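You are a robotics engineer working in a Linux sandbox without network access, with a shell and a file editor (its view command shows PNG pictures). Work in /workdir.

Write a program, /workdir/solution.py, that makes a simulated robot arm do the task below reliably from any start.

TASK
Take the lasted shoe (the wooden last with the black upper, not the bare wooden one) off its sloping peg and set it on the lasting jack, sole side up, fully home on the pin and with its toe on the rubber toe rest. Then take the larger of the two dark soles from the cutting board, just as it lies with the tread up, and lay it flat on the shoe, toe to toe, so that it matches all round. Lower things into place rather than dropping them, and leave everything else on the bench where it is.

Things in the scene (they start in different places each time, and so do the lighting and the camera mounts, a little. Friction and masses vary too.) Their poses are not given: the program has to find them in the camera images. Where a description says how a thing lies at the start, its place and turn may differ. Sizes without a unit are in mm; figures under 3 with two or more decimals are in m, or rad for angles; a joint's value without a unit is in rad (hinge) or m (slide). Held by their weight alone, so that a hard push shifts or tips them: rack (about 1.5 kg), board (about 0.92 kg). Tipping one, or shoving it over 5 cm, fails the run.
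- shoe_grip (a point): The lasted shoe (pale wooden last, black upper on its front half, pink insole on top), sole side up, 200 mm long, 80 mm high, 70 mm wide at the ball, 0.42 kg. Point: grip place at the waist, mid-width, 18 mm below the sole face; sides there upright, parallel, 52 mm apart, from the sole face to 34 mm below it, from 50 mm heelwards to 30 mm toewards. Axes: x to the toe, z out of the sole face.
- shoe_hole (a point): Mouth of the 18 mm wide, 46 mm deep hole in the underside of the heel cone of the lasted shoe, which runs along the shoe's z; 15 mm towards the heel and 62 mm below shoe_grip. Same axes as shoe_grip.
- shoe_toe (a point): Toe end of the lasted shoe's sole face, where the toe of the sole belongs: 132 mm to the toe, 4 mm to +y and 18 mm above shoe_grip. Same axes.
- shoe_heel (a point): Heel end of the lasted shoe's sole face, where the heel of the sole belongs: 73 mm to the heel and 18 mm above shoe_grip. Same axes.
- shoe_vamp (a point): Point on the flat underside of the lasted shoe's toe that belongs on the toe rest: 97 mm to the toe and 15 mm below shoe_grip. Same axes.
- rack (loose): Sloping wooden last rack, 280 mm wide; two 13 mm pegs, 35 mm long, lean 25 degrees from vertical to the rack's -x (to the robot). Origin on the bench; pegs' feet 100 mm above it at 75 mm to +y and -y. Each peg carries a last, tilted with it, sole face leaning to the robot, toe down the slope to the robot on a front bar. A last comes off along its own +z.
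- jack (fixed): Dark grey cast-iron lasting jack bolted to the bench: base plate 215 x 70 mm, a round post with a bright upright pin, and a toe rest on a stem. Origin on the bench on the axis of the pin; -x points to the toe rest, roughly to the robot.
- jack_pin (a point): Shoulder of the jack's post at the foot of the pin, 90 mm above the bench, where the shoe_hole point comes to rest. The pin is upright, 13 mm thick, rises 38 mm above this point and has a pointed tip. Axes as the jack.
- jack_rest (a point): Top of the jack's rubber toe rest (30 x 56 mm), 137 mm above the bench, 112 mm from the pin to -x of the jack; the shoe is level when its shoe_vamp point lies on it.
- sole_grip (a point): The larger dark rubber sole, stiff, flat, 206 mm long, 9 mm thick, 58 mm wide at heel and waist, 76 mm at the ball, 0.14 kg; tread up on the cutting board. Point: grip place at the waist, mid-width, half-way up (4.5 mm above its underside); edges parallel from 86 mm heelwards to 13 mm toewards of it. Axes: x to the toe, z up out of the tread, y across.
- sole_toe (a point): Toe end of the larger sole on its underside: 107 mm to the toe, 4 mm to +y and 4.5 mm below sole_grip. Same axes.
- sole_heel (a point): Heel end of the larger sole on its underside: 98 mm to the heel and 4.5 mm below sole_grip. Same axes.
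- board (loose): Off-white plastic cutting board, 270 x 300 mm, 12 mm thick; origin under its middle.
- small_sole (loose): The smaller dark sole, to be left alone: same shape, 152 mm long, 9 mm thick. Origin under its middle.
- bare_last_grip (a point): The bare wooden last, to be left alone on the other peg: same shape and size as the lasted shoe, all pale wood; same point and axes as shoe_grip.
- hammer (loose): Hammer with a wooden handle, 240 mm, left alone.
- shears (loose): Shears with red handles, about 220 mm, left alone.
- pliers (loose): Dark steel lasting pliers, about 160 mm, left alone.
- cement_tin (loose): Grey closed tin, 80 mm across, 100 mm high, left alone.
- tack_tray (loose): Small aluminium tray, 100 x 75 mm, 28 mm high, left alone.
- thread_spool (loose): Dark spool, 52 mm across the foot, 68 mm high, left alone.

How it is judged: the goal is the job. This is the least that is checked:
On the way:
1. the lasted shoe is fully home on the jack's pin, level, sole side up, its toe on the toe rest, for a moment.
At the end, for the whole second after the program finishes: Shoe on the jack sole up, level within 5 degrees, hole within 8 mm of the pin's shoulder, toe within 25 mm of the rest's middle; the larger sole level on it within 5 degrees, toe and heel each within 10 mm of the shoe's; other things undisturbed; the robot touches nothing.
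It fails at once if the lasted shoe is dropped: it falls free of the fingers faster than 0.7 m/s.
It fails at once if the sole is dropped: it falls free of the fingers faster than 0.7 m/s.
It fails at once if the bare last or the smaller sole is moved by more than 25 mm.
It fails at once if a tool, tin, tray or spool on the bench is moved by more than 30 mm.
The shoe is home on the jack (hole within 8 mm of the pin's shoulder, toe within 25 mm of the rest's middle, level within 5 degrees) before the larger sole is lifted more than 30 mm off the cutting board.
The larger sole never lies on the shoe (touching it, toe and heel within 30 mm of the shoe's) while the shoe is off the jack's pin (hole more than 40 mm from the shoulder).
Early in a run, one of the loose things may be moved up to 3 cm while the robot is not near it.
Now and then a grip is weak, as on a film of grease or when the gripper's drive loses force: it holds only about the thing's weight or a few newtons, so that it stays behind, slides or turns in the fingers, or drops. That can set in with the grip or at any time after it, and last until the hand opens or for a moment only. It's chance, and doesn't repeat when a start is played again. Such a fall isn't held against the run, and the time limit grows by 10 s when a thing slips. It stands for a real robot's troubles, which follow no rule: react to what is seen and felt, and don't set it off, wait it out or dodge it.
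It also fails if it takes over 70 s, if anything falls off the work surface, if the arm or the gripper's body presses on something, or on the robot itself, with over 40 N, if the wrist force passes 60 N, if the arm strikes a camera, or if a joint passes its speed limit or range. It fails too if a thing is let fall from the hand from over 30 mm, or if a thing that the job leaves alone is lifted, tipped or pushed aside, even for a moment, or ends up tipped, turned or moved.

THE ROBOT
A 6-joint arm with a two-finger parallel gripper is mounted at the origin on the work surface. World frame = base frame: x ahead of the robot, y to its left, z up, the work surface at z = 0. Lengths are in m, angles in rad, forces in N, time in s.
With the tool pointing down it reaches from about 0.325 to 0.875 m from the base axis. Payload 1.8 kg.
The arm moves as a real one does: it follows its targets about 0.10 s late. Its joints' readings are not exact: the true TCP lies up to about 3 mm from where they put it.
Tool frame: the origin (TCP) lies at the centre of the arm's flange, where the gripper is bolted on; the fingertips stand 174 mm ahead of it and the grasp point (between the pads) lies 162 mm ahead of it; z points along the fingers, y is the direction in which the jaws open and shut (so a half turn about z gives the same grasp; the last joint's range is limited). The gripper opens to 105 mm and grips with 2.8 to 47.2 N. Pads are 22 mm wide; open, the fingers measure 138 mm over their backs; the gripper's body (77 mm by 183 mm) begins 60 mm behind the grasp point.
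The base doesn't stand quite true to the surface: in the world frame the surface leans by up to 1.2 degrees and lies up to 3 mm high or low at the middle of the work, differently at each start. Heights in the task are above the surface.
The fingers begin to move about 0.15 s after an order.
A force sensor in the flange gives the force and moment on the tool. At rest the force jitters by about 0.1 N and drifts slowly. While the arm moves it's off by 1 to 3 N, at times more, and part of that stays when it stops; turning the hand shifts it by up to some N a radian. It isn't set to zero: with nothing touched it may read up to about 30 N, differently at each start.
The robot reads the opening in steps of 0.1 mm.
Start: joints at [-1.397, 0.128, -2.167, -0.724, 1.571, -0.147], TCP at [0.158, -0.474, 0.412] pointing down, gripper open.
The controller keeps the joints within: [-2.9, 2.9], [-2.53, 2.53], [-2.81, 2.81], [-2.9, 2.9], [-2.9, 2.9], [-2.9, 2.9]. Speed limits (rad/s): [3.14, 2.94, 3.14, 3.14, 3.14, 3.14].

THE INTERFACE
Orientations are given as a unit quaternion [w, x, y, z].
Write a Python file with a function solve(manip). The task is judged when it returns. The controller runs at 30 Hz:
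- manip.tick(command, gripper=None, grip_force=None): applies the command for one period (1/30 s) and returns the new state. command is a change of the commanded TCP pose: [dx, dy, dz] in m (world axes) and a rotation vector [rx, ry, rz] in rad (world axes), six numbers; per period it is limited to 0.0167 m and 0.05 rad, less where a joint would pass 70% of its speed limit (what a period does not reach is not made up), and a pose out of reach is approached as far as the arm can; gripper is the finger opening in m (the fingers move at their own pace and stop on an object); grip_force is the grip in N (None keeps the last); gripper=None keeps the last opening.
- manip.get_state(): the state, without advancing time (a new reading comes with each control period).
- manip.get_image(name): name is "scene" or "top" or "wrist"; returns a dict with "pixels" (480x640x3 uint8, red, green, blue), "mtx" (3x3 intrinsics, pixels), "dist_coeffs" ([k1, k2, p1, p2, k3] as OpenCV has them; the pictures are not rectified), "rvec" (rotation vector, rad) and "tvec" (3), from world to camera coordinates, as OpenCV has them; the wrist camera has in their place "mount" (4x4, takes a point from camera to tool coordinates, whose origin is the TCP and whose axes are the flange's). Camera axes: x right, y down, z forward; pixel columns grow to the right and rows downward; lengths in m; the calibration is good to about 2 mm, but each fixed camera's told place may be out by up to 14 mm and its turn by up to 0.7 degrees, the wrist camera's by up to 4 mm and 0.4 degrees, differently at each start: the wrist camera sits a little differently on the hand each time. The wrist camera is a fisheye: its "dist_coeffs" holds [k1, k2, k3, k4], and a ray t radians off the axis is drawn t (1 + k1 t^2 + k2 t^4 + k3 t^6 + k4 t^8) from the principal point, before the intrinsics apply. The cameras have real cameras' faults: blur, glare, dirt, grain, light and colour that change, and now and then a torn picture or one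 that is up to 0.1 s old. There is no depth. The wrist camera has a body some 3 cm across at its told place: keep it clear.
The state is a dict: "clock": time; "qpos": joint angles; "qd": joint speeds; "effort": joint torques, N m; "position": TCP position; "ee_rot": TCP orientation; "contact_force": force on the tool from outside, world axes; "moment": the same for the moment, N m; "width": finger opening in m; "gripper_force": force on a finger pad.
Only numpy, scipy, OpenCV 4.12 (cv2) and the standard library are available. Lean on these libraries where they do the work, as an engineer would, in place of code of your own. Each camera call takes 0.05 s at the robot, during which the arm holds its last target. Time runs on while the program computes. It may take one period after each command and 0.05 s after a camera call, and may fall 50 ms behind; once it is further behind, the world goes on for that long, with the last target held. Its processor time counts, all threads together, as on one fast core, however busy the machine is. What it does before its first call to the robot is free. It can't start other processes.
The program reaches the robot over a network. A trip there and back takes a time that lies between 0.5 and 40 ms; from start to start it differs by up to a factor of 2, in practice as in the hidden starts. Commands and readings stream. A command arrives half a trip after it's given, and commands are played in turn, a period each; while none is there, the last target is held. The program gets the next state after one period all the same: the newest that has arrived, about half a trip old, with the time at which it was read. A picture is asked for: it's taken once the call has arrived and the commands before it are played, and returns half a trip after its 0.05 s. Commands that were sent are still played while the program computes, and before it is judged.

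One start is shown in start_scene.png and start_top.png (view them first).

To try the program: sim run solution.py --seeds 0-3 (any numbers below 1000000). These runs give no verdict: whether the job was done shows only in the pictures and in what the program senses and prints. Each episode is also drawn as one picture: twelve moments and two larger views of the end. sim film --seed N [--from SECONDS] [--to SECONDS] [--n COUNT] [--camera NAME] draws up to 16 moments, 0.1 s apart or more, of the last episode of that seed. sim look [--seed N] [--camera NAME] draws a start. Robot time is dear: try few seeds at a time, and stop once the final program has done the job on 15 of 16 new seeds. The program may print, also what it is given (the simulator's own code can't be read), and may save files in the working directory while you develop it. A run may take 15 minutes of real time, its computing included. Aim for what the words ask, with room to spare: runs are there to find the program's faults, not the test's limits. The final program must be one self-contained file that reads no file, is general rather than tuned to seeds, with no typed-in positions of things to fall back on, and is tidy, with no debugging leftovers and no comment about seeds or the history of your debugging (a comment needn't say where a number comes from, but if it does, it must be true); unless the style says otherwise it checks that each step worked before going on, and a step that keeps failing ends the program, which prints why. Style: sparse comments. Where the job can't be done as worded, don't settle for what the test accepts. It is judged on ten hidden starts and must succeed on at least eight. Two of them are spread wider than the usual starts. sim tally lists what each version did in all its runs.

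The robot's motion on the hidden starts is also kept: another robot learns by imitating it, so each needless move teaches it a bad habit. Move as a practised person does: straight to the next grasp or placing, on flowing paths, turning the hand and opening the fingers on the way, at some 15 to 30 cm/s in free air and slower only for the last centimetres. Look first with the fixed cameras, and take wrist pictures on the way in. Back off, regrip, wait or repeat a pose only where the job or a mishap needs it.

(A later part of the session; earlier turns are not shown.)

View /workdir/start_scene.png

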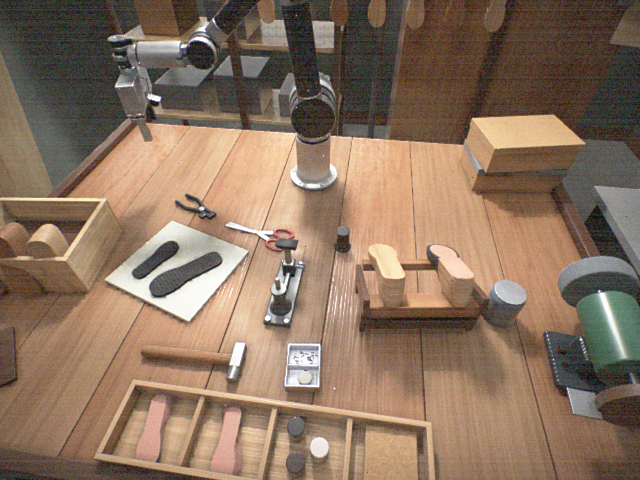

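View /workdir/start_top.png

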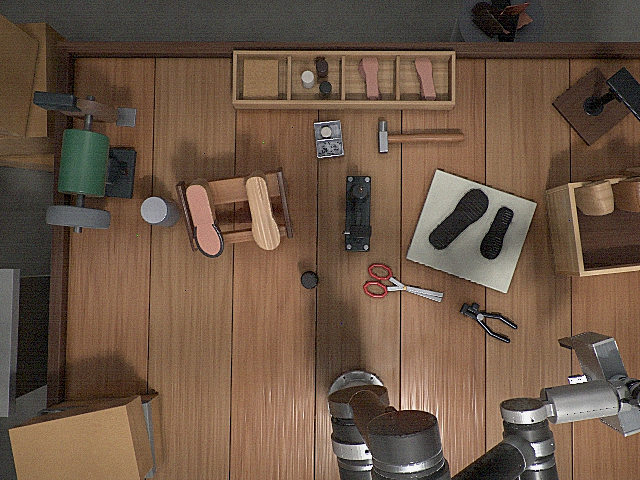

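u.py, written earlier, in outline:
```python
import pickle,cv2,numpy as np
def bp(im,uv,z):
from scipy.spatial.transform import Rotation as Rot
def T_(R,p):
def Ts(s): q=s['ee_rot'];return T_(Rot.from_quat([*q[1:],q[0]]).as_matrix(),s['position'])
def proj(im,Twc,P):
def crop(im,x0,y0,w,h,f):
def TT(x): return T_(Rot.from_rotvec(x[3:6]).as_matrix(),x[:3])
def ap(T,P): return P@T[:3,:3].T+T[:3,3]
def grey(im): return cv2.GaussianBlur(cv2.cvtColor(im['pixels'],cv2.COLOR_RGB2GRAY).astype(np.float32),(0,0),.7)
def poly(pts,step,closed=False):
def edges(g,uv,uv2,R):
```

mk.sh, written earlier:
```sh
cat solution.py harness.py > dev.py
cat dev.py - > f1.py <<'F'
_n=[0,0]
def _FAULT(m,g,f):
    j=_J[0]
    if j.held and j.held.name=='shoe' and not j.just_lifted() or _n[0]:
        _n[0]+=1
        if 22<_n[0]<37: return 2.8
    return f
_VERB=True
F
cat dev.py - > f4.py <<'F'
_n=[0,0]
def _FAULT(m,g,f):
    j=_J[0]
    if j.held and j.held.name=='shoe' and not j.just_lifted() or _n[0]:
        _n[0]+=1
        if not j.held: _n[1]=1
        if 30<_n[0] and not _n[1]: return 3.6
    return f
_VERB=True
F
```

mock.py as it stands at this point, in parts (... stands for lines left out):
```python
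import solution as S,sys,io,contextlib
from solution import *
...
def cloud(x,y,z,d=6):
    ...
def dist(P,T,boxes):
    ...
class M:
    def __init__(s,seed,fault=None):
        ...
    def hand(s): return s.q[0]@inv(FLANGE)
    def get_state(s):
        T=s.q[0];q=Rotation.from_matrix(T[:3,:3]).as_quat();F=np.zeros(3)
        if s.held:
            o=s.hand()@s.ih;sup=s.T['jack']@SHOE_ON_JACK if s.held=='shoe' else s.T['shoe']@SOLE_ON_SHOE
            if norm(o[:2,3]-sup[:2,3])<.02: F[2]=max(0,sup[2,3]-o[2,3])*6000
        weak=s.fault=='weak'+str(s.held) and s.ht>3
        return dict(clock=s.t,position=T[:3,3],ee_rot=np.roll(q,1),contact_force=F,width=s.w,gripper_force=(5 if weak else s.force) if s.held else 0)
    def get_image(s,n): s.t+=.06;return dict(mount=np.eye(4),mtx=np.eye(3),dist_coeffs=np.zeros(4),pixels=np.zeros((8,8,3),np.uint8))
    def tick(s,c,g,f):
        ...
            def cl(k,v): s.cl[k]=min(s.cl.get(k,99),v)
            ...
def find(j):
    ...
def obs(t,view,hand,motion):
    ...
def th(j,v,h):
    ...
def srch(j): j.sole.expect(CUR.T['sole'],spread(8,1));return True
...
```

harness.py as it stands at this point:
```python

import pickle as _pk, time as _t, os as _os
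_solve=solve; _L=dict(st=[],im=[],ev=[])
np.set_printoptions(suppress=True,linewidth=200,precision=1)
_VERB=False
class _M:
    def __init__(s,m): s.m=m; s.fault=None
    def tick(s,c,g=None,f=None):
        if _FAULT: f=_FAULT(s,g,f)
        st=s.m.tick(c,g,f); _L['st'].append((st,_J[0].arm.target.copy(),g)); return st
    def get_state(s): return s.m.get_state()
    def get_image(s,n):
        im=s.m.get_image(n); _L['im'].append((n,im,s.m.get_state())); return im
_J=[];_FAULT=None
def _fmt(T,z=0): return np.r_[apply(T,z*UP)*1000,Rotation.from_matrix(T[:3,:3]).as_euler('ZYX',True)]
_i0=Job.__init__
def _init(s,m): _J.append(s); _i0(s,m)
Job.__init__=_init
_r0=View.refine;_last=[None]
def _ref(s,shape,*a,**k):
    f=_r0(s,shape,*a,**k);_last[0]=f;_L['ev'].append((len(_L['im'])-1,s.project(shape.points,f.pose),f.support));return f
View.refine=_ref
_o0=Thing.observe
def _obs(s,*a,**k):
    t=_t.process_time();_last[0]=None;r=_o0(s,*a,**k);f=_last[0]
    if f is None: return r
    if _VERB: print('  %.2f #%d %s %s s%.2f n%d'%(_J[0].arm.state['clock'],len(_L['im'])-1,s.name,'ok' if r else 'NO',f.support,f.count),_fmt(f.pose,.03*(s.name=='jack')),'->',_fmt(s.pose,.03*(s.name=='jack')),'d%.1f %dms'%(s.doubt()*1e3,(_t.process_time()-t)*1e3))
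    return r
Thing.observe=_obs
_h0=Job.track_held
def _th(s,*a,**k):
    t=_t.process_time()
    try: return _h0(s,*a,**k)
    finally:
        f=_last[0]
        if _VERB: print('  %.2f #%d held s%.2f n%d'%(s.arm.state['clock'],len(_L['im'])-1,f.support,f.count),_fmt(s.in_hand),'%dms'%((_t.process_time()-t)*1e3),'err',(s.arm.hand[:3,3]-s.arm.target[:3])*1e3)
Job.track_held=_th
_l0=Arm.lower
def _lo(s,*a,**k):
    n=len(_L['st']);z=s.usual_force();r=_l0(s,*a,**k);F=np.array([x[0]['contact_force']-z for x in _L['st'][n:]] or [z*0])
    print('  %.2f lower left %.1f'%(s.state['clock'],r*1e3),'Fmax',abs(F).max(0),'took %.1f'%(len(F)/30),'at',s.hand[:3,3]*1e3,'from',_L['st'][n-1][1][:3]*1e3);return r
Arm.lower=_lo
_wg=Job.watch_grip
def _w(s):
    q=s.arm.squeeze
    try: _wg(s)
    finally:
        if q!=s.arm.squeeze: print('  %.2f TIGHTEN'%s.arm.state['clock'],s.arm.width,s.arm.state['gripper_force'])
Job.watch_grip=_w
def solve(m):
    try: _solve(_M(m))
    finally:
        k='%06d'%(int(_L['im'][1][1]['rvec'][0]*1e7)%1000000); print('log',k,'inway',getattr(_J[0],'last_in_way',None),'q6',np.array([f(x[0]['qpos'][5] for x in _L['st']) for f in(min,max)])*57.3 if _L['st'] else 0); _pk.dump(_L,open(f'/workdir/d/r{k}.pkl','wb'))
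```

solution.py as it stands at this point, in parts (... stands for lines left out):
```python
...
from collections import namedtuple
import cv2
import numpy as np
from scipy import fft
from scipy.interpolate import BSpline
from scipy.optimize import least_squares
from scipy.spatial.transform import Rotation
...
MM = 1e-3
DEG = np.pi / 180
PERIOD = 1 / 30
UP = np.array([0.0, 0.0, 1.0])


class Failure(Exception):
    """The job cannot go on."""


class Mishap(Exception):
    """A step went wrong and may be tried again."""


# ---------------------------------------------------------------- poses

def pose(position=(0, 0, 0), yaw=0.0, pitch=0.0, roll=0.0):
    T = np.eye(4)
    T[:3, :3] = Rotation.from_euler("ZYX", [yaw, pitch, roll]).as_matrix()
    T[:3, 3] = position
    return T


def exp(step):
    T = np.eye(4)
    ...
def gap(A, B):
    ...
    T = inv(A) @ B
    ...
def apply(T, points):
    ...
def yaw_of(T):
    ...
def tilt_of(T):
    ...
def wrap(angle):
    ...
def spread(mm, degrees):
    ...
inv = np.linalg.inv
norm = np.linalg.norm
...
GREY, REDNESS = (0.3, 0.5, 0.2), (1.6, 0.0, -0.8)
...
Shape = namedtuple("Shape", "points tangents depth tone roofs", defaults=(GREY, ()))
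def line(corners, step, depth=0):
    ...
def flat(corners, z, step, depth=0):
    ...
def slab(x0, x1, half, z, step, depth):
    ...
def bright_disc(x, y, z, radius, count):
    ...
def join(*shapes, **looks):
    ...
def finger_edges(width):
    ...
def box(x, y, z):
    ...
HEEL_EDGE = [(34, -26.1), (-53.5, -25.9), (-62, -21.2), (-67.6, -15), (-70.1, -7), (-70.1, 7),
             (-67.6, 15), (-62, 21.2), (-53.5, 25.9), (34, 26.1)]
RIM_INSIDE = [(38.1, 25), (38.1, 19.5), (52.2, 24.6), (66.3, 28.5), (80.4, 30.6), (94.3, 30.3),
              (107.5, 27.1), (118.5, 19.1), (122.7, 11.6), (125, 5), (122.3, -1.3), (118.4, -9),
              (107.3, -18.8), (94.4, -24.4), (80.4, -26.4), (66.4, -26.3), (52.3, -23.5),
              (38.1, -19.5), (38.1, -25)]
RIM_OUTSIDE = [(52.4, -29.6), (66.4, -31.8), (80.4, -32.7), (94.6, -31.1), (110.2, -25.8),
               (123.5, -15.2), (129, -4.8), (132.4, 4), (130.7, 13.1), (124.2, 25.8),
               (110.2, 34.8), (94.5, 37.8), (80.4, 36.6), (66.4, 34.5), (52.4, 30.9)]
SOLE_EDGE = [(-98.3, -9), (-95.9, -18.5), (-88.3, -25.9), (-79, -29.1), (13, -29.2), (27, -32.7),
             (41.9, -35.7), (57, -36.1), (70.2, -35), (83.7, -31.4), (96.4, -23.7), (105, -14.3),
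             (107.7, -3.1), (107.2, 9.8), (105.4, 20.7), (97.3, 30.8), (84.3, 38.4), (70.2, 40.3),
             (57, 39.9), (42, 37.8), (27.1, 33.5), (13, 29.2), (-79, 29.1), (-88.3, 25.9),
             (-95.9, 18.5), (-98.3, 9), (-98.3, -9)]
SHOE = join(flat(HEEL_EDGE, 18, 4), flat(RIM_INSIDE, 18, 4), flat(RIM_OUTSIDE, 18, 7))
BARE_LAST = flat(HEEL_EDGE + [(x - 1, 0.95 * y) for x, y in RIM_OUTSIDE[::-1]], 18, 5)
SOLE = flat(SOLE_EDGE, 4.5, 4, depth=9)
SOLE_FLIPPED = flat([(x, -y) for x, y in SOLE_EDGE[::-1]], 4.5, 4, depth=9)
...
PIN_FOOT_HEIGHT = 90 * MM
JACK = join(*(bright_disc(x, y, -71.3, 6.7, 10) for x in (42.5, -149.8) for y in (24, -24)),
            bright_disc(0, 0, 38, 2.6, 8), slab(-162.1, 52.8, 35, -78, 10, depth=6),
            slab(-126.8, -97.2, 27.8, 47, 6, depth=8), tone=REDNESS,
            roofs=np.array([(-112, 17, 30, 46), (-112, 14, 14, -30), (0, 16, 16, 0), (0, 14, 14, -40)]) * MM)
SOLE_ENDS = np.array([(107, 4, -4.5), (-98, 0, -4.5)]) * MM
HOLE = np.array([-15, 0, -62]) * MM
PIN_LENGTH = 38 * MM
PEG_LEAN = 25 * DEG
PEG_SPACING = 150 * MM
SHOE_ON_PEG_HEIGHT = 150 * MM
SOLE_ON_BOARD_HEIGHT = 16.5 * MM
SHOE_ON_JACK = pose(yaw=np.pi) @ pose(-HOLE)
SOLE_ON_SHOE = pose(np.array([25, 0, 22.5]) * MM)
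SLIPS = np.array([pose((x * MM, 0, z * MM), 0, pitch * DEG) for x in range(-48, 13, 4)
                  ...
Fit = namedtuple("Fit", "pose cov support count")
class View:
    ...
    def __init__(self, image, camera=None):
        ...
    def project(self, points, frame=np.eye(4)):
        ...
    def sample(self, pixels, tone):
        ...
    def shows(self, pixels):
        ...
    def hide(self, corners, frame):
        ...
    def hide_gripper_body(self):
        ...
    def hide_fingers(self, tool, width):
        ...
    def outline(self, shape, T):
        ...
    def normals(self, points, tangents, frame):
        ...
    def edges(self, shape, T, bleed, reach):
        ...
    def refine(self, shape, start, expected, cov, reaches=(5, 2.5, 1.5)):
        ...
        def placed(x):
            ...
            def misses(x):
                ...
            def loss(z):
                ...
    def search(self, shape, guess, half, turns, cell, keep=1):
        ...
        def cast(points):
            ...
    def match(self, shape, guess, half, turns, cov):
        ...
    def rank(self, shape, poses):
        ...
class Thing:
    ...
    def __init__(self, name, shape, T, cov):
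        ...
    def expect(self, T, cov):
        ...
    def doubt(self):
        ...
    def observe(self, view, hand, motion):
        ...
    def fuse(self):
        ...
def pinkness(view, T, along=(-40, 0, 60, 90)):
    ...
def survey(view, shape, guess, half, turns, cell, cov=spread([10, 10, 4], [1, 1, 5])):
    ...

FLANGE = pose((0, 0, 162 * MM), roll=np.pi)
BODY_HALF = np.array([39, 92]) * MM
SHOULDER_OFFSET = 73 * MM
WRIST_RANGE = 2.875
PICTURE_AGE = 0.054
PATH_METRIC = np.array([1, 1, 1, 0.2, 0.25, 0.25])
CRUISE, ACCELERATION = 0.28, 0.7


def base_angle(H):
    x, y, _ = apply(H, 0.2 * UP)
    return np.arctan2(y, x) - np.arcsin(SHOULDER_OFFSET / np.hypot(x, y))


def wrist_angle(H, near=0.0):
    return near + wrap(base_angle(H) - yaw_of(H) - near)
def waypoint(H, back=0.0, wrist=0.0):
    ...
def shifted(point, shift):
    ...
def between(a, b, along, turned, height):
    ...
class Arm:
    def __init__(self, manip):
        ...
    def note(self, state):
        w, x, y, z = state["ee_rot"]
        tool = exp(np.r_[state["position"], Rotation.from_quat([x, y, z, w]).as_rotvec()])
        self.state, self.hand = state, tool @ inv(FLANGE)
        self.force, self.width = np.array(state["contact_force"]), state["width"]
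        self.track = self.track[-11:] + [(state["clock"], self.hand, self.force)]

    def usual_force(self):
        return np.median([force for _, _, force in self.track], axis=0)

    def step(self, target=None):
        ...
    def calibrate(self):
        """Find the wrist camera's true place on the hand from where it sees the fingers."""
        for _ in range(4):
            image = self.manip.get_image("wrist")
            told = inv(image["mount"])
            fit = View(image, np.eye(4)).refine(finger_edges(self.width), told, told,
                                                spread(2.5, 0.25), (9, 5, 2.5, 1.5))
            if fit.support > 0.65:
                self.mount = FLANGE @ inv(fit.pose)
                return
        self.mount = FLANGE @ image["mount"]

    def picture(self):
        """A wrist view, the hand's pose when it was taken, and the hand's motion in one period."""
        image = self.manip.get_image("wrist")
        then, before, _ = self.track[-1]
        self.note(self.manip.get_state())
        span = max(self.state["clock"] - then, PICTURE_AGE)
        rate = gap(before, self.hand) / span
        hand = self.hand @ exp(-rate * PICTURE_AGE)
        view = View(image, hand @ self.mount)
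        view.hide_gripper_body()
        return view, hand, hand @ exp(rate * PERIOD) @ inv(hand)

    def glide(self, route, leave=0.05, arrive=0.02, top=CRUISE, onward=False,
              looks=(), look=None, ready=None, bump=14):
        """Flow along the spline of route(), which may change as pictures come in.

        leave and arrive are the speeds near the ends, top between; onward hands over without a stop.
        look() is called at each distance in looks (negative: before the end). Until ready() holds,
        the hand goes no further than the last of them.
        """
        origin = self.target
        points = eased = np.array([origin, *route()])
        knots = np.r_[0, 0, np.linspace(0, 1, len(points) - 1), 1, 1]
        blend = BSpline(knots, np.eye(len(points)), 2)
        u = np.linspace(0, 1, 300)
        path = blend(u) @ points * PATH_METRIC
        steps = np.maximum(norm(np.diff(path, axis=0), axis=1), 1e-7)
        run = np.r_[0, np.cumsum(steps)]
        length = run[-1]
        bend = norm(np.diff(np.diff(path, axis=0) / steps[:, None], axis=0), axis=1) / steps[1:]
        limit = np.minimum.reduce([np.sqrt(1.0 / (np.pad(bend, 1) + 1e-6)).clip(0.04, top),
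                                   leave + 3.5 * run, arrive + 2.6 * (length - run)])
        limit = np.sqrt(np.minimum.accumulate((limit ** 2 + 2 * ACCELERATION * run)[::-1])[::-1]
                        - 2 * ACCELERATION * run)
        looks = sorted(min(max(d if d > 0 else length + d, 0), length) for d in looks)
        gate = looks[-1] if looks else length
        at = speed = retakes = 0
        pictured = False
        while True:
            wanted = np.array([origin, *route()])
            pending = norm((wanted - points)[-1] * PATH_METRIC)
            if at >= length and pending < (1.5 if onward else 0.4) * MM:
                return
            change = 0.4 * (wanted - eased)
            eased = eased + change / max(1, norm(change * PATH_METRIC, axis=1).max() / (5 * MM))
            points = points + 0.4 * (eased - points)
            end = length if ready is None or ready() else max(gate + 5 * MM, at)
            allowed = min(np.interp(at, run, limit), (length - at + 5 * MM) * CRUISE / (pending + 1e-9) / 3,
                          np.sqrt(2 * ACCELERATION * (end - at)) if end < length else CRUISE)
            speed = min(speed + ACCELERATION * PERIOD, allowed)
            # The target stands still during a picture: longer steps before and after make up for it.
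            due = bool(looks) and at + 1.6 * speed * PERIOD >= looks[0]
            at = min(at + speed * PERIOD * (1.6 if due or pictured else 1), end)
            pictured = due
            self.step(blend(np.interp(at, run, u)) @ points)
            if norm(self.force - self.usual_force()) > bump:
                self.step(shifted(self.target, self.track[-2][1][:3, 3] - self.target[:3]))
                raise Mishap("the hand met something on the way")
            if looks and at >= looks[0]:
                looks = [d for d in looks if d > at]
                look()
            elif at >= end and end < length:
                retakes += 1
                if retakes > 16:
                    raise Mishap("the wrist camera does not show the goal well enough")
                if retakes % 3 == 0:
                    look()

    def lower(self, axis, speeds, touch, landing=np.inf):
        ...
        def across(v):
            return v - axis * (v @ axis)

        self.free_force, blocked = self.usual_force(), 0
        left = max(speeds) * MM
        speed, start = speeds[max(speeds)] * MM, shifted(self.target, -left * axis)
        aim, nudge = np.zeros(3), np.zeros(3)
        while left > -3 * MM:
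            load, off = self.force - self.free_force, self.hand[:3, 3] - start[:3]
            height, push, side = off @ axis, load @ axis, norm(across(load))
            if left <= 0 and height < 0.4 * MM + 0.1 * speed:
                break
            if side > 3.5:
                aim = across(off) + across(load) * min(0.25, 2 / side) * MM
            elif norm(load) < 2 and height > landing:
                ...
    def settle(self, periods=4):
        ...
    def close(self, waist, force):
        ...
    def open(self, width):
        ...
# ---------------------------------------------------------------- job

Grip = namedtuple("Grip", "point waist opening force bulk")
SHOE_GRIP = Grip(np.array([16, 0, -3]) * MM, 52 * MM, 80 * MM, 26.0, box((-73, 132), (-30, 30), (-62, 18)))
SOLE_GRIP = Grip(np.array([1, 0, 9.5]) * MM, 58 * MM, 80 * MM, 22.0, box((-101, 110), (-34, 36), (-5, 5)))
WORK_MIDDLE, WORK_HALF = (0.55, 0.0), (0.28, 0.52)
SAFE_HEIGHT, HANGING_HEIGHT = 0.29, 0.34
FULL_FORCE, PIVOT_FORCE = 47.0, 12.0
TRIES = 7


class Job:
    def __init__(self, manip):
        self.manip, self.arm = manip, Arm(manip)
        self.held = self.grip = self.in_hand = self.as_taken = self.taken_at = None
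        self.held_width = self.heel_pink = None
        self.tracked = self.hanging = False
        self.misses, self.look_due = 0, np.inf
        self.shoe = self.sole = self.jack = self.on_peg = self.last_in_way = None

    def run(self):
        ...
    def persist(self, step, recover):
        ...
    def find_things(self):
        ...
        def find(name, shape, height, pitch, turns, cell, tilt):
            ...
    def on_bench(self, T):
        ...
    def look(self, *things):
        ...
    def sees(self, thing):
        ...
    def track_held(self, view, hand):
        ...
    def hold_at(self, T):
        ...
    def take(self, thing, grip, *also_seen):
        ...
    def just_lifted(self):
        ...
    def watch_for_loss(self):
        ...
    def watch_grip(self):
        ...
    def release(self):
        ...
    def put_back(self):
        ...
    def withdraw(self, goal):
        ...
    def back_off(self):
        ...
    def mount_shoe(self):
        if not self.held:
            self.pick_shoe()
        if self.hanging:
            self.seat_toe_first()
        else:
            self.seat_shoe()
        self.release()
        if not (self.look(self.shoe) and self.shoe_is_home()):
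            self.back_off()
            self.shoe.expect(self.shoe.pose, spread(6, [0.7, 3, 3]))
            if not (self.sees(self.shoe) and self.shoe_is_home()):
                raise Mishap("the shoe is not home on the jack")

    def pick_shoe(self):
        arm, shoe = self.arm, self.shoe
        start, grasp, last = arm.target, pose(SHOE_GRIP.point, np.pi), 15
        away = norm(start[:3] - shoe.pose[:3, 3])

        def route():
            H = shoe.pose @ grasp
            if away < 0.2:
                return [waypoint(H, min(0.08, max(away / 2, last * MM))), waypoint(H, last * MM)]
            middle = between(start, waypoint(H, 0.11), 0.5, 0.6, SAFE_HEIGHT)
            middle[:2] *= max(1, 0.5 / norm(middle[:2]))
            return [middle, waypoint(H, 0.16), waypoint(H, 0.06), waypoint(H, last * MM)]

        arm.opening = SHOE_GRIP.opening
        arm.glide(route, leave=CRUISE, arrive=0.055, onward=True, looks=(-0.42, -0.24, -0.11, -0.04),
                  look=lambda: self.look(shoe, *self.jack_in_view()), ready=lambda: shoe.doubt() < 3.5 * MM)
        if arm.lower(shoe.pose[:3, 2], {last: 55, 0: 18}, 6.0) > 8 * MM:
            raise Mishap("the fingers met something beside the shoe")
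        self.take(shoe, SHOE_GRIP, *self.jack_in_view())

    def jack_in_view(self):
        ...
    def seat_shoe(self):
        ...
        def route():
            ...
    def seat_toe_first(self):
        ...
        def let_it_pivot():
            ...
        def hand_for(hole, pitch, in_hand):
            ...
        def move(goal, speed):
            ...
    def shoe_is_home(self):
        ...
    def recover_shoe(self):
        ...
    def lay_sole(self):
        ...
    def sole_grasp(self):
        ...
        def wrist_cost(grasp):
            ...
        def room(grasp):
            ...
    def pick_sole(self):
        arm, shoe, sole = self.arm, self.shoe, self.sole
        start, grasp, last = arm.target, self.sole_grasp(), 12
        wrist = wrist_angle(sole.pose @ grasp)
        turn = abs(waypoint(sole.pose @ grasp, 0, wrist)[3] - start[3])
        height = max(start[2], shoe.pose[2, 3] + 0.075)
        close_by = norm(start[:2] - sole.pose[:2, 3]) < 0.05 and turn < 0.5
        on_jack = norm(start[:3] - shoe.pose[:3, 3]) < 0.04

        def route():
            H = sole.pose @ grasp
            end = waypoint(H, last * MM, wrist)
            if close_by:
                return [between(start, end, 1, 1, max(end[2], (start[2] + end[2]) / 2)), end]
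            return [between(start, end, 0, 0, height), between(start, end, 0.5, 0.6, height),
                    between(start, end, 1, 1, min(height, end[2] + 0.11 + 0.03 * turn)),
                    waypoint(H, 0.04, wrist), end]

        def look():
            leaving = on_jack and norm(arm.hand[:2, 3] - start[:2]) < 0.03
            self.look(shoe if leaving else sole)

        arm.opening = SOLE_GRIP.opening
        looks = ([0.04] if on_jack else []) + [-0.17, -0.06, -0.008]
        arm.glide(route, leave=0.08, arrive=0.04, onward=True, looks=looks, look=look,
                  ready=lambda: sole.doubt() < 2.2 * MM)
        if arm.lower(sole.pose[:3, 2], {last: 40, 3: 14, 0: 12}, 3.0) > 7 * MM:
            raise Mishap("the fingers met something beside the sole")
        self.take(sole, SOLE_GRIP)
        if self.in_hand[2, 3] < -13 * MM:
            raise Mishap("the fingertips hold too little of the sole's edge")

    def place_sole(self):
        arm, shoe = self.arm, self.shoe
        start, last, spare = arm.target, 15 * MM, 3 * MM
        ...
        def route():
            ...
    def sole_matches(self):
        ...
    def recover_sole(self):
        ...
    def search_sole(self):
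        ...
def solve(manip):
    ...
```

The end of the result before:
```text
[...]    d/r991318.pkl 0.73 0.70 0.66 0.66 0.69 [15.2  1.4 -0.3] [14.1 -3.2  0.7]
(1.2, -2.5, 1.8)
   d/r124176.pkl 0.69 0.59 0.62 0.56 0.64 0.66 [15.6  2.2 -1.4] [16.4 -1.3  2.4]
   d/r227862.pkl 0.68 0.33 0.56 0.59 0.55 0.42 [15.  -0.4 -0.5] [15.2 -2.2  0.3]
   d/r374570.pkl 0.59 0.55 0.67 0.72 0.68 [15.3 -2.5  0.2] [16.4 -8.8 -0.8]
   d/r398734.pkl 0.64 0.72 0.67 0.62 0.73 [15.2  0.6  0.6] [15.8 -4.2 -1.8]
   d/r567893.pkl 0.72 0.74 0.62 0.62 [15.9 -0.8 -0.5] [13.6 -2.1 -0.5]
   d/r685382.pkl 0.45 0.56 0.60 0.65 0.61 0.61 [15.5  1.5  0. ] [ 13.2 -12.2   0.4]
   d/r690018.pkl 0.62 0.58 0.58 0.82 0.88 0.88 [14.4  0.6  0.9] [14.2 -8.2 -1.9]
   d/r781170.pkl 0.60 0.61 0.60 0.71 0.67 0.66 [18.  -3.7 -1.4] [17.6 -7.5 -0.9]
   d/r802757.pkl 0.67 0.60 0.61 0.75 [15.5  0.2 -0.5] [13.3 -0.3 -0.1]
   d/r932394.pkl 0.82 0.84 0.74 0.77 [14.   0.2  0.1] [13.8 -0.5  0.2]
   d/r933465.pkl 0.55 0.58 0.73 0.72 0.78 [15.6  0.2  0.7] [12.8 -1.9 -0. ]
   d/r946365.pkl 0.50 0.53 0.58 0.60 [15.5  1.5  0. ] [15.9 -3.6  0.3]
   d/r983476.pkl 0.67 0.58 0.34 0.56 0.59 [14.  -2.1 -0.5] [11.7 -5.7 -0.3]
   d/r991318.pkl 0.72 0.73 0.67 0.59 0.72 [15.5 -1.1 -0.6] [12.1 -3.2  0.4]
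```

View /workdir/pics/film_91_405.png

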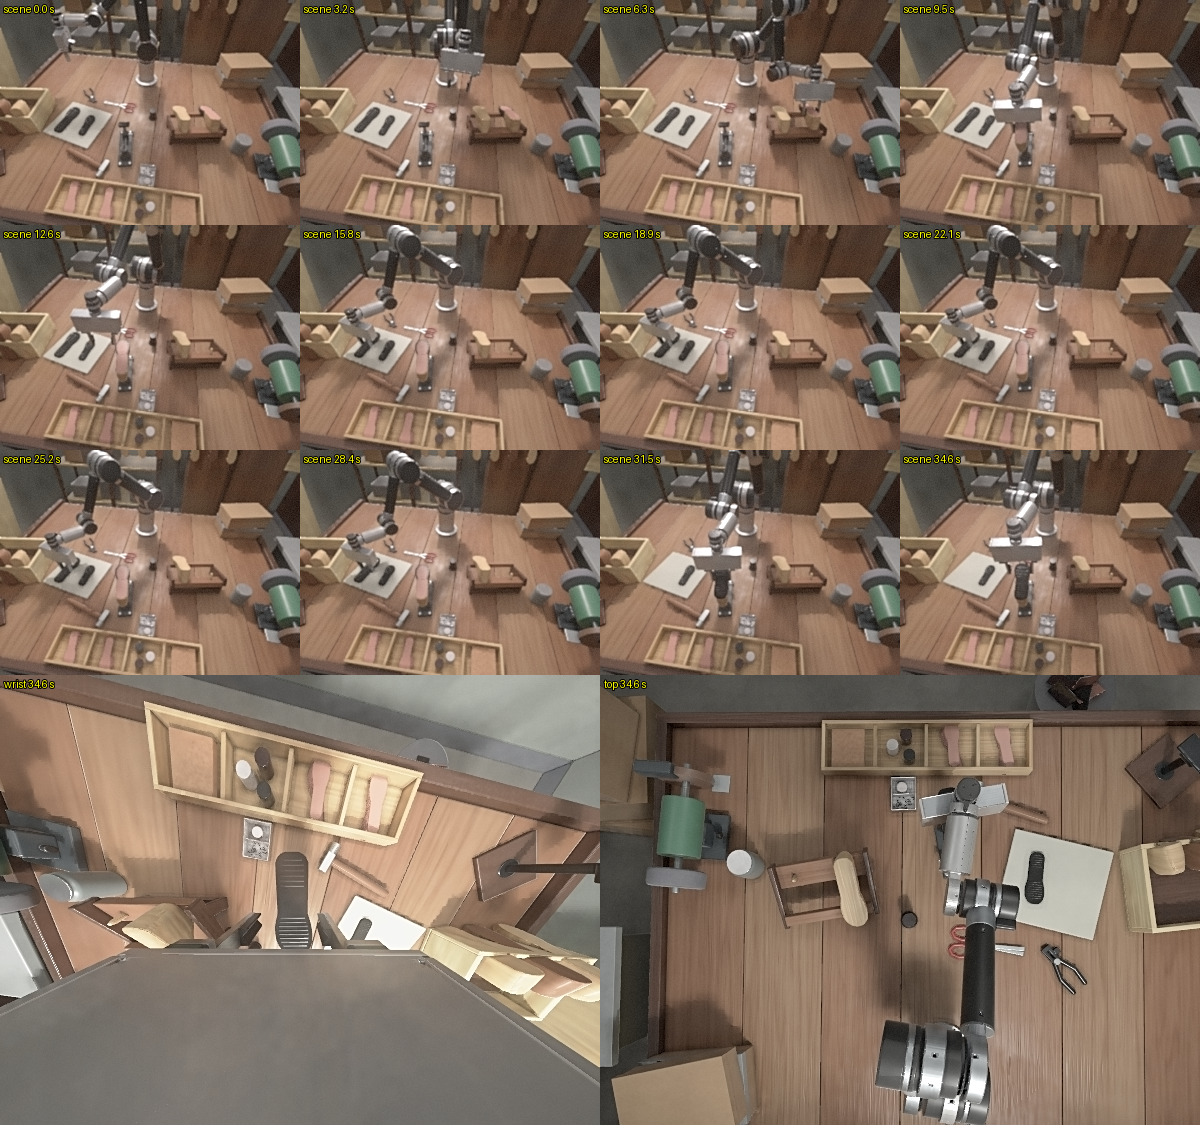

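```bash
cd /workdir && cat > t10.py <<'E'
from solution import *
import pickle,glob
np.set_printoptions(suppress=True,linewidth=220,precision=1)
for fn in sorted(glob.glob('d/r*.pkl')):
    L=pickle.load(open(fn,'rb'))
    if not isinstance(L,dict) or 'im' not in L or 'mount' not in L['im'][0][1]: continue
    o=[]
    for k,(n,im,st) in enumerate(L['im']):
        if n=='wrist' and st['width']>.075 and len(o)<5:
            told=inv(im['mount'])
            F=View(im,np.eye(4)).refine(finger_edges(st['width']),told,told,spread(2.5,.25),(9,5,2.5,1.5))
            o.append('%.2f %s'%(F.support,(inv(F.pose)[:3,3]-im['mount'][:3,3])*1e3))
    print(fn[3:9],' | '.join(o))
L=pickle.load(open('d/r983476.pkl','rb'));n,im,st=L['im'][0];r=np.random.default_rng(0);told=inv(im['mount'])
for _ in range(10):
    j=dict(im,pixels=np.clip(im['pixels']*r.uniform(.85,1.15)+r.normal(0,2.5,im['pixels'].shape),0,255))
    F=View(j,np.eye(4)).refine(finger_edges(st['width']),told,told,spread(2.5,.25),(9,5,2.5,1.5));print('%.2f'%F.support,(inv(F.pose)[:3,3]-im['mount'][:3,3])*1e3)
print('shade')
from u import Ts
told=inv(im['mount']);mount=inv(View(im,np.eye(4)).refine(finger_edges(st['width']),told,told,spread(2.5,.25),(9,5,2.5,1.5)).pose)
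T=pose((.6635,-.012,.152),-169.3*DEG)
for k in(11,12,13,18):
  n,im,st=L['im'][k];v=View(im,Ts(st)@mount);v.hide_gripper_body();v.hide_fingers(Ts(st),st['width'])
  for tone in(GREY,(1,-1.5,1.1),(1.2,-2.5,1.8),(1,-3,2.4)):
    F=v.match(SHOE._replace(tone=tone),T,.012,[0],spread([30,30,10],[.7,2,5]));print(k,tone,'%.2f %d'%(F.support,F.count),F.pose[:3,3]*1e3,Rotation.from_matrix(F.pose[:3,:3]).as_euler('ZYX',True))
E
OMP_NUM_THREADS=1 python3 t10.py
```

```text
032301 0.94 [ 2.6 -0.5  1.1] | 1.00 [ 2.6 -0.8  1.3] | 0.95 [ 2.6 -0.9  1.2] | 0.97 [ 2.7 -0.7  1.2] | 1.00 [ 2.5 -0.9  1.5]
124176 0.98 [-1.6  0.5  0.9] | 0.95 [-1.8  0.4 -0. ] | 0.77 [-1.6  0.5  0.8] | 0.92 [-1.6  0.5  1. ] | 0.74 [-2.   0.1  1.8]
227862 0.98 [ 0.8 -1.5  1.3] | 0.97 [ 0.8 -1.6  1.3] | 0.94 [ 0.7 -1.4  1.2] | 1.00 [ 0.7 -1.5  1.1] | 0.76 [ 0.8 -1.5  1. ]
374570 0.97 [ 2.7  2.2 -3.4] | 0.86 [ 2.4  2.2 -3. ] | 0.91 [ 2.5  2.1 -3.1] | 0.97 [ 2.6  2.  -3.6] | 0.91 [ 2.3  1.8 -3.1]
398734 1.00 [ 2.3 -1.1 -1. ] | 0.89 [ 2.  -1.1 -0.7] | 0.86 [ 1.8 -1.5 -0.3] | 0.94 [ 2.  -1.2 -0.3] | 0.92 [ 2.  -1.2 -0.4]
567893 0.95 [2.6 0.6 0.4] | 0.94 [2.1 0.6 1.2] | 0.97 [2.6 0.5 0.3] | 0.95 [2.5 0.4 0.7] | 0.92 [2.3 0.3 0.8]
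685382 0.97 [ 2.   2.4 -1. ] | 0.94 [ 2.1  2.1 -1. ] | 0.91 [ 2.   2.1 -0.9] | 0.94 [ 2.   2.  -0.9] | 0.91 [ 2.   2.  -0.9]
690018 0.94 [-2.5 -0.3 -2. ] | 0.92 [-2.8 -0.3 -1.2] | 0.85 [-2.7 -0.4 -0.9] | 0.98 [-2.8 -0.5 -1.4] | 0.86 [-2.9 -0.6 -1.1]
713337 0.97 [ 2.6 -1.5 -0.9] | 0.86 [ 2.4 -1.6 -0.5] | 0.92 [ 2.4 -1.6 -0.2] | 0.92 [ 2.4 -1.6 -0.4] | 0.80 [ 2.3 -2.   0.1]
781170 0.91 [-1.   0.2 -5.7] | 0.98 [-1.2 -0.  -5. ] | 0.83 [-1.   0.  -5.4] | 0.92 [-1.1 -0.3 -5. ] | 0.79 [-1.  -0.2 -5.4]
802757 0.98 [-0.1  0.7 -3.1] | 0.76 [-0.7  0.7 -2.4] | 0.86 [-0.7  0.6 -2. ] | 0.85 [-0.3  0.3 -2.5] | 0.88 [-0.6  0.2 -1.5]
832071 0.97 [ 0.8 -2.1  0.1] | 0.92 [ 0.6 -2.2  0.4] | 0.91 [ 0.7 -2.3  0.3] | 0.91 [ 0.6 -2.1  0.4] | 0.80 [ 0.4 -2.4  0.8]
932394 0.95 [-0.5 -0.   0.9] | 1.00 [-0.7 -0.   1. ] | 0.80 [-0.7 -0.   1. ] | 0.91 [-0.8  0.   1.1] | 0.86 [-1.  -0.1  1.8]
933465 0.91 [ 0.1 -0.1 -4.2] | 0.91 [-0.2  0.  -4.2] | 0.86 [-0.2  0.1 -4.2] | 0.95 [-0.1 -0.2 -3.9] | 0.98 [-0.3 -0.2 -3.9]
946365 0.95 [ 0.8  0.6 -0.9] | 0.92 [ 0.5  0.7 -0.6] | 0.88 [ 0.4  0.8 -0.5] | 0.88 [ 0.6  0.7 -0.7] | 0.88 [ 0.3  0.5 -0.1]
981313 1.00 [0.  3.1 0.8] | 0.98 [-0.1  3.   1.1] | 0.74 [-0.3  2.8  1.2] | 0.95 [-0.2  3.1  1.1] | 0.95 [-0.5  2.9  1.7]
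983476 0.89 [ 0.4 -1.2 -0.7] | 0.85 [ 0.2 -1.1 -0.4] | 0.85 [ 0.2 -1.3 -0.1] | 1.00 [ 0.2 -1.5 -0.1] | 0.80 [ 0.1 -1.5  0. ]
991318 0.97 [ 1.7 -1.1 -1.6] | 0.91 [ 1.3 -0.9 -1.2] | 0.91 [ 1.4 -0.9 -1.5] | 0.92 [ 1.6 -1.2 -1.2] | 0.97 [ 1.5 -1.1 -1.4]
0.92 [ 0.3 -1.1 -0.5]
0.89 [ 0.3 -1.1 -0.6]
0.91 [ 0.4 -1.1 -0.6]
0.88 [ 0.4 -1.1 -0.7]
0.91 [ 0.4 -1.1 -0.7]
0.89 [ 0.4 -1.1 -0.6]
0.89 [ 0.4 -1.2 -0.6]
0.89 [ 0.4 -1.2 -0.7]
0.88 [ 0.4 -1.2 -0.6]
0.89 [ 0.4 -1.2 -0.7]
shade
11 (0.3, 0.5, 0.2) 0.00 0 [663.5 -22.  152. ] [-169.3    0.     0. ]
11 (1, -1.5, 1.1) 0.53 30 [665.7  -8.7 154.6] [-169.2   -0.2   -0.1]
11 (1.2, -2.5, 1.8) 0.52 30 [662.  -17.2 160.2] [-168.9    0.2   -0. ]
11 (1, -3, 2.4) 0.60 32 [660.8 -10.  154. ] [-169.3    0.3   -0. ]
12 (0.3, 0.5, 0.2) 0.70 69 [664.3 -12.  152.8] [-169.3    0.8    0. ]
12 (1, -1.5, 1.1) 0.71 71 [663.6 -12.  146.2] [-169.4   -2.7    0. ]
12 (1.2, -2.5, 1.8) 0.82 84 [662.6 -11.4 141.5] [-169.2   -2.2   -0.1]
12 (1, -3, 2.4) 0.81 83 [662.5 -11.4 140.8] [-169.1   -1.9   -0. ]
13 (0.3, 0.5, 0.2) 0.70 69 [664.4 -12.1 152.9] [-169.2    0.7    0. ]
13 (1, -1.5, 1.1) 0.74 74 [663.8 -12.  145.9] [-169.4   -2.7    0. ]
13 (1.2, -2.5, 1.8) 0.84 86 [662.6 -11.4 141.6] [-169.1   -2.3   -0.1]
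13 (1, -3, 2.4) 0.81 83 [662.6 -11.4 140.9] [-169.1   -2.    -0. ]
18 (0.3, 0.5, 0.2) 1.00 141 [664.1 -12.3 152.5] [-169.3    1.     0. ]
18 (1, -1.5, 1.1) 0.96 136 [663.6 -12.3 150.7] [-169.3    0.3    0. ]
18 (1.2, -2.5, 1.8) 0.94 133 [661.2 -12.3 144. ] [-169.1   -1.8   -0. ]
18 (1, -3, 2.4) 0.94 133 [660.8 -12.  140.6] [-168.9   -3.8   -0. ]
```

```bash
cd /workdir && cp solution.py bak2.py && python3 - <<'E'
s=open('solution.py').read()
def rep(a,b):
    global s
    assert s.count(a)==1,a
    s=s.replace(a,b)
rep("""        self.track = self.track[-11:] + [(state["clock"], self.hand, self.force)]

    def usual_force(self):
        return np.median([force for _, _, force in self.track], axis=0)
""",'''        self.track = self.track[-11:] + [Reading(state["clock"], self.hand, self.force, state["moment"])]

    def usual_force(self):
        return np.median([reading.force for reading in self.track], axis=0)

    def touched_side(self):
        """The direction along the jaws in which the hand has just come down on something."""
        tipping = np.array([reading.moment for reading in self.track]) @ self.hand[:3, 0]
        return np.sign(max(tipping - tipping[0], key=abs)) * self.hand[:3, 1]
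''')
rep("""CRUISE, ACCELERATION = 0.28, 0.7
""","""CRUISE, ACCELERATION = 0.28, 0.7

Reading = namedtuple("Reading", "clock hand force moment")
""")
rep("then, before, _ = self.track[-1]","then, before = self.track[-1][:2]")
rep("self.track[-2][1][:3, 3]","self.track[-2].hand[:3, 3]")
rep("""        for _ in range(4):
            image = self.manip.get_image("wrist")
""","""        mounts = []
        for _ in range(5):
            image = self.manip.get_image("wrist")
""")
rep("""                self.mount = FLANGE @ inv(fit.pose)
                return
""","""                self.mount = FLANGE @ inv(fit.pose)
                if any(norm(gap(mount, self.mount)[:3]) < 1 * MM for mount in mounts):
                    return
                mounts.append(self.mount)
""")
rep("            elif norm(load) < 2 and height > landing:","            elif norm(load) < 2 and (height > landing or np.isinf(landing)):")
rep("self.shoe.expect(self.shoe.pose, spread(6, [0.7, 3, 3]))","self.shoe.expect(self.shoe.pose, spread(5, [0.7, 3, 3]))")
rep("""        self.misses, self.look_due = 0, np.inf
""","""        self.misses, self.look_due = 0, np.inf
        self.sidestep, self.feel_for_board = np.zeros(3), False
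""")
rep("""            H = sole.pose @ grasp
            end = waypoint(H, last * MM, wrist)
""","""            H = pose(self.sidestep) @ sole.pose @ grasp
            end = waypoint(H, last * MM, wrist)
""")
rep("""        arm.opening = SOLE_GRIP.opening
        looks = ([0.04] if on_jack else []) + [-0.17, -0.06, -0.008]
        arm.glide(route, leave=0.08, arrive=0.04, onward=True, looks=looks, look=look,
                  ready=lambda: sole.doubt() < 2.2 * MM)
        if arm.lower(sole.pose[:3, 2], {last: 40, 3: 14, 0: 12}, 3.0) > 7 * MM:
            raise Mishap("the fingers met something beside the sole")
        self.take(sole, SOLE_GRIP)
""","""        arm.opening = FULL_OPENING if self.sidestep.any() else SOLE_GRIP.opening
        looks = ([0.04] if on_jack else []) + [-0.17, -0.06, -0.008]
        extra = 6 if self.feel_for_board and sole.pose[2, 3] < shoe.pose[2, 3] else 0
        try:
            arm.glide(route, leave=0.08, arrive=0.04, onward=True, looks=looks, look=look,
                      ready=lambda: sole.doubt() < 2.2 * MM)
            if arm.lower(sole.pose[:3, 2], {last + extra: 40, 3 + extra: 14, 0: 12}, 3.0) > (6 + extra) * MM:
                raise Knock("the hand met something beside the sole")
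        except Knock:
            # Next time keep away from that side; the wide-open jaws will sweep the sole in.
            self.sidestep = np.zeros(3) if self.sidestep @ arm.touched_side() > 0 else -19 * MM * arm.touched_side()
            raise
        self.sidestep, self.feel_for_board = np.zeros(3), True
        self.take(sole, SOLE_GRIP)
""")
rep("""            self.sidestep = np.zeros(3) if self.sidestep @ arm.touched_side() > 0 else -19 * MM * arm.touched_side()
""","""            side = arm.touched_side()
            self.sidestep = -side * (8 if self.sidestep @ side > 0 else 19) * MM
            """.rstrip(' '))
rep("""            self.sidestep = -side * (8 if self.sidestep @ side > 0 else 19) * MM
""","""            self.sidestep = 0.55 * self.sidestep if self.sidestep @ side > 0 else -19 * MM * side
""")
rep('''    """A step went wrong and may be tried again."""
''','''    """A step went wrong and may be tried again."""


class Knock(Mishap):
    """The hand touched something it should have passed."""
''')
rep('raise Mishap("the hand met something on the way")','raise Knock("the hand met something on the way")')
rep('raise Mishap("the fingers met something beside the shoe")','raise Knock("the fingers met something beside the shoe")')
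rep("FULL_FORCE, PIVOT_FORCE = 47.0, 12.0\n","FULL_FORCE, PIVOT_FORCE = 47.0, 12.0\nFULL_OPENING = 105 * MM\n")
open('solution.py','w').write(s)
m=open('mock.py').read()
m=m.replace("contact_force=F,","contact_force=F,moment=F*0,")
open('mock.py','w').write(m)
h=open('harness.py').read()
h=h.replace("_L['im'][1][1]['rvec']","[i for i in _L['im'] if i[0]=='top'][0][1]['rvec']")
open('harness.py','w').write(h)
E
sed -n '/def calibrate/,/def picture/p;/def pick_sole/,/def place_sole/p' solution.py; sh mk.sh; for f in "" weaksole; do OMP_NUM_THREADS=1 python3 mock.py 1 3 $f; done
```

```text
    def calibrate(self):
        """Find the wrist camera's true place on the hand from where it sees the fingers."""
        mounts = []
        for _ in range(5):
            image = self.manip.get_image("wrist")
            told = inv(image["mount"])
            fit = View(image, np.eye(4)).refine(finger_edges(self.width), told, told,
                                                spread(2.5, 0.25), (9, 5, 2.5, 1.5))
            if fit.support > 0.65:
                self.mount = FLANGE @ inv(fit.pose)
                if any(norm(gap(mount, self.mount)[:3]) < 1 * MM for mount in mounts):
                    return
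                mounts.append(self.mount)
        self.mount = FLANGE @ image["mount"]

    def picture(self):
    def pick_sole(self):
        arm, shoe, sole = self.arm, self.shoe, self.sole
        start, grasp, last = arm.target, self.sole_grasp(), 12
        wrist = wrist_angle(sole.pose @ grasp)
        turn = abs(waypoint(sole.pose @ grasp, 0, wrist)[3] - start[3])
        height = max(start[2], shoe.pose[2, 3] + 0.075)
        close_by = norm(start[:2] - sole.pose[:2, 3]) < 0.05 and turn < 0.5
        on_jack = norm(start[:3] - shoe.pose[:3, 3]) < 0.04

        def route():
            H = pose(self.sidestep) @ sole.pose @ grasp
            end = waypoint(H, last * MM, wrist)
            if close_by:
                return [between(start, end, 1, 1, max(end[2], (start[2] + end[2]) / 2)), end]
            return [between(start, end, 0, 0, height), between(start, end, 0.5, 0.6, height),
                    between(start, end, 1, 1, min(height, end[2] + 0.11 + 0.03 * turn)),
                    waypoint(H, 0.04, wrist), end]

        def look():
            leaving = on_jack and norm(arm.hand[:2, 3] - start[:2]) < 0.03
            self.look(shoe if leaving else sole)

        arm.opening = FULL_OPENING if self.sidestep.any() else SOLE_GRIP.opening
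        looks = ([0.04] if on_jack else []) + [-0.17, -0.06, -0.008]
        extra = 6 if self.feel_for_board and sole.pose[2, 3] < shoe.pose[2, 3] else 0
        try:
            arm.glide(route, leave=0.08, arrive=0.04, onward=True, looks=looks, look=look,
                      ready=lambda: sole.doubt() < 2.2 * MM)
            if arm.lower(sole.pose[:3, 2], {last + extra: 40, 3 + extra: 14, 0: 12}, 3.0) > (6 + extra) * MM:
                raise Knock("the hand met something beside the sole")
        except Knock:
            # Next time keep away from that side; the wide-open jaws will sweep the sole in.
            side = arm.touched_side()
            self.sidestep = 0.55 * self.sidestep if self.sidestep @ side > 0 else -19 * MM * side
            raise
        self.sidestep, self.feel_for_board = np.zeros(3), True
        self.take(sole, SOLE_GRIP)
        if self.in_hand[2, 3] < -13 * MM:
            raise Mishap("the fingertips hold too little of the sole's edge")

    def place_sole(self):
1 near 25.7s [ 0.  0. -1.  0.  0.  0.] q6 2.88 step 0.015 0.048 {} ['18.9 s: the sole does not match the shoe']
2 far 18.9s [ 0.  0. -1. -0. -0. -0.] q6 2.41 step 0.015 0.045 {} []
1 near 29.0s [ 0.  0. -1. -0.  0.  0.] q6 2.88 step 0.015 0.048 {} ['13.0 s: the grip on the sole is too weak', '22.2 s: the sole does not match the shoe']
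2 far 22.2s [ 0.  0. -1. -0. -0. -0.] q6 2.41 step 0.015 0.045 {} ['13.7 s: the grip on the sole is too weak']
```

```bash
cd /workdir && python3 - <<'E'
s=open('solution.py').read()
a="""        self.mount = FLANGE @ image["mount"]
"""
assert s.count(a)==1
s=s.replace(a,"""        if not mounts:
            self.mount = FLANGE @ image["mount"]
""")
open('solution.py','w').write(s)
E
sh mk.sh; echo "_VERB=True" >> dev.py;  echo "_VERB=True" >> f5.py; sim run dev.py --seeds 403 2>&1 | cut -c1-200 | grep -v " jack \|shoe ok\|drawn"; sim run f5.py --seeds 405 2>&1 | cut -c1-200 | grep -v " jack \|shoe ok\|drawn"; sim tally | tail -3
```

```text
seed 403: ran (21.98 s, 0.22 s of it while the program computed)
  peaks (forces smoothed over 0.04 s; joint_speed as a share of its limit): {'wrist_N': 25.67, 'joint_speed': 0.48}
  printed:
      5.10 lower left 0.0 Fmax [1.1 1.1 0.8] took 0.5 at [586.8 245.2 137.9] from [580.8 246.3 150.7]
      5.56 #7 held s0.83 n53 [  15.1    0.     1.5 -179.7   -0.3    0. ] 4ms err [ 0.3 -0.5  0.2]
      5.95 #8 held s0.83 n53 [  15.     0.     1.5 -179.6   -0.5    0. ] 7ms err [ 5.4 -3.2 -4.7]
      6.78 #9 held s0.84 n54 [  15.     0.     1.2 -179.5   -0.6    0. ] 8ms err [-5.5 18.6 -0.5]
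      7.31 #10 held s0.91 n58 [  15.1    0.     1.  -179.8   -0.2    0. ] 12ms err [-2.4  7.   8.7]
      9.18 lower left 7.5 Fmax [4.7 0.7 5.5] took 1.6 at [577.3  56.8 149.2] from [576.6  56.9 197. ]
    Shoe: hole 3.2 mm beside and -1.5 mm above the pin's foot, tilt 0.1 deg, turn -0.2 deg
      11.56 #13 sole ok s1.00 n100 [ 548.3 -441.    14.5 -178.    -0.4   -0.1] -> [ 548.3 -441.3   15.  -178.    -0.5   -0.1] d4.6 12ms
      12.05 #14 sole ok s0.98 n122 [ 550.5 -441.4   18.6 -177.7   -0.7   -0.1] -> [ 549.9 -441.3   17.4 -177.9   -0.5   -0.1] d2.6 7ms
      12.52 #15 sole ok s1.00 n95 [ 550.6 -441.1   14.7 -177.9   -0.6   -0.1] -> [ 550.4 -441.2   15.8 -177.9   -0.5   -0.1] d1.5 8ms
    12.6 s: the hand met something on the way
      13.45 #16 sole ok s0.99 n124 [ 550.7 -441.4   16.2 -177.7   -1.2   -0. ] -> [ 550.7 -441.4   16.2 -177.7   -1.    -0.1] d1.8 8ms
      13.55 #17 sole ok s0.98 n123 [ 550.9 -441.3   16.2 -177.7   -1.4   -0. ] -> [ 550.8 -441.4   16.3 -177.7   -1.2   -0.1] d1.4 8ms
      13.81 #18 sole ok s0.94 n117 [ 551.5 -441.8   13.5 -177.8   -1.1   -0. ] -> [ 551.1 -441.5   15.7 -177.7   -1.1   -0.1] d1.3 8ms
      14.27 #19 sole ok s1.00 n92 [ 550.2 -441.2   15.8 -177.8   -1.1   -0.1] -> [ 550.6 -441.3   15.8 -177.7   -1.1   -0.1] d1.0 4ms
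      15.03 lower left 0.0 Fmax [1.  0.5 2.9] took 0.6 at [ 547.9 -421.    24. ] from [ 549.5 -422.5   37. ]
      15.66 #20 held s0.78 n63 [  -0.4    0.   -10.2 -179.5   -0.5    0. ] 4ms err [ 0.5 -0.2  1.1]
      15.99 #21 held s0.78 n63 [  -0.3    0.   -10.2 -179.4   -0.6    0. ] 6ms err [ 0.5 -1.4 -9. ]
      18.39 #22 held s0.74 n61 [  -0.3    0.   -10.5 -179.5   -0.6    0. ] 7ms err [ 1.1 -4.8  9.2]
      19.59 lower left 3.7 Fmax [3.2 0.6 8.7] took 0.9 at [571.   57.2 181.9] from [570.3  57.2 196.2]
      20.68 #23 sole ok s0.90 n96 [570.7  57.3 171.3 177.8  -0.5  -0.1] -> [570.7  57.3 171.3 177.8  -0.4  -0.1] d1.6 4ms
    Sole: toe 0.8 mm and heel 0.9 mm from the shoe's, tilt 0.0 deg
    log 992557 inway False q6 [-46.9  29. ]
1 run
seed 405: ran (29.31 s, 0.32 s of it while the program computed)
  peaks (forces smoothed over 0.04 s; joint_speed as a share of its limit): {'wrist_N': 12.28, 'joint_speed': 0.49}
  printed:
      5.56 lower left 0.0 Fmax [0.3 0.8 0.8] took 0.5 at [452.1 408.3 142.5] from [446.  407.2 155.1]
      6.02 #7 held s0.95 n60 [ 14.8   0.    0.3 179.5  -0.    0. ] 4ms err [ 0.4 -0.3  0.3]
      6.42 #8 held s0.91 n60 [ 11.2   0.  -12.6 179.5  -0.3   0. ] 80ms err [ 6.2 -1.2 -2.9]
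    6.5 s: the grip on the shoe is too weak
    6.8 s: the shoe slipped out of the fingers
      9.41 lower left 0.0 Fmax [1.  0.7 0.6] took 0.5 at [451.9 406.5 140. ] from [446.1 406.1 152.7]
      9.88 #12 held s0.88 n56 [ 16.5   0.    1.8 179.9  -0.2   0. ] 6ms err [ 0.4 -0.5  0.2]
      10.27 #13 held s0.89 n57 [ 16.4   0.    1.6 180.   -0.3   0. ] 4ms err [ 6.  -0.6 -4.6]
      11.90 #14 held s0.77 n49 [  16.2    0.     0.9 -179.9   -1.1    0. ] 4ms err [-11.7  16.1   6.3]
      12.19 #15 held s0.80 n51 [  15.8    0.     0.7 -179.8   -1.5    0. ] 7ms err [-11.6  18.7   9.9]
      12.76 #16 held s0.59 n38 [  15.7    0.     0.6 -179.9   -0.6    0. ] 4ms err [-3.7  5.3  6.2]
      14.69 lower left 7.9 Fmax [0.8 0.8 5.4] took 1.7 at [647.7 -14.9 152.8] from [646.7 -14.2 200.1]
    Shoe: hole 1.2 mm beside and 0.3 mm above the pin's foot, tilt 0.1 deg, turn -0.7 deg
      16.91 #19 sole ok s0.98 n96 [ 494.3 -404.8   10.3  168.     0.3   -0.1] -> [ 494.4 -405.3   11.7  168.     0.3   -0.1] d4.1 10ms
      17.38 #20 sole ok s0.98 n123 [ 496.2 -405.2   14.7  168.3    0.1   -0. ] -> [ 495.7 -405.1   13.6  168.2    0.2   -0.1] d2.7 7ms
      17.83 #21 sole ok s1.00 n91 [ 496.1 -405.    15.   168.4    0.2   -0.1] -> [ 496.  -405.    14.4  168.3    0.2   -0.1] d1.7 8ms
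      18.60 lower left 0.0 Fmax [0.8 1.  0.7] took 0.6 at [ 495.1 -405.9   24.8] from [ 494.9 -404.8   35.6]
      19.03 #22 held s0.78 n63 [  0.5   0.   -9.6 180.    0.1   0. ] 4ms err [-0.2 -1.6  1. ]
    19.3 s: the grip on the sole is too weak
    19.6 s: the sole slipped out of the fingers
      20.76 #23 sole ok s0.98 n123 [ 495.7 -406.5   16.   168.2   -0.1    0.1] -> [ 495.7 -406.5   15.7  168.2   -0.    -0. ] d1.8 10ms
      20.86 #24 sole ok s0.99 n124 [ 495.9 -406.6   14.9  168.2   -0.2    0. ] -> [ 495.8 -406.6   15.4  168.2   -0.1   -0. ] d1.4 6ms
      21.08 #25 sole ok s1.00 n125 [ 495.9 -406.5   15.5  168.2   -0.1    0.1] -> [ 495.8 -406.5   15.4  168.2   -0.1    0. ] d1.2 8ms
      21.54 #26 sole ok s0.99 n91 [ 495.8 -406.3   15.2  168.1    0.1   -0.1] -> [ 495.8 -406.4   15.4  168.2   -0.1   -0. ] d1.0 7ms
      22.61 lower left 4.2 Fmax [ 6.4  3.4 13.9] took 0.9 at [ 495.  -406.9   23.2] from [ 494.9 -406.3   36.9]
      23.13 #27 held s0.78 n63 [  1.3   0.   -8.2 180.    0.    0. ] 4ms err [ 0.8 -1.4  0.2]
      23.46 #28 held s0.83 n67 [  1.3   0.   -8.2 179.9   0.2   0. ] 6ms err [-0.5 -1.3 -6.8]
      25.65 #29 held s0.84 n68 [  1.3   0.   -8.3 179.9   0.3   0. ] 6ms err [-4.6 -7.6  6.5]
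      26.92 lower left 3.1 Fmax [4.  0.6 7.7] took 1.0 at [638.6 -16.4 183.6] from [638.2 -16.3 198.7]
      28.01 #30 sole ok s1.00 n106 [ 640.   -16.1  173.5 -169.9    0.5    0.1] -> [ 640.   -16.1  174.  -169.9    0.5    0.1] d1.6 4ms
    Sole: toe 1.0 mm and heel 0.6 mm from the shoe's, tilt 0.3 deg
    log 983476 inway True q6 [-34.2  29.4]
1 run
version 26, dev.py: 1 runs, on seeds 403; peak wrist force 26 N, highest fall 0 mm, largest shift of a thing to be left alone 0 mm
version 27, f5.py: 1 runs, on seeds 405; peak wrist force 12 N, highest fall 0 mm, largest shift of a thing to be left alone 1 mm
The program as it stands hasn't run.
```

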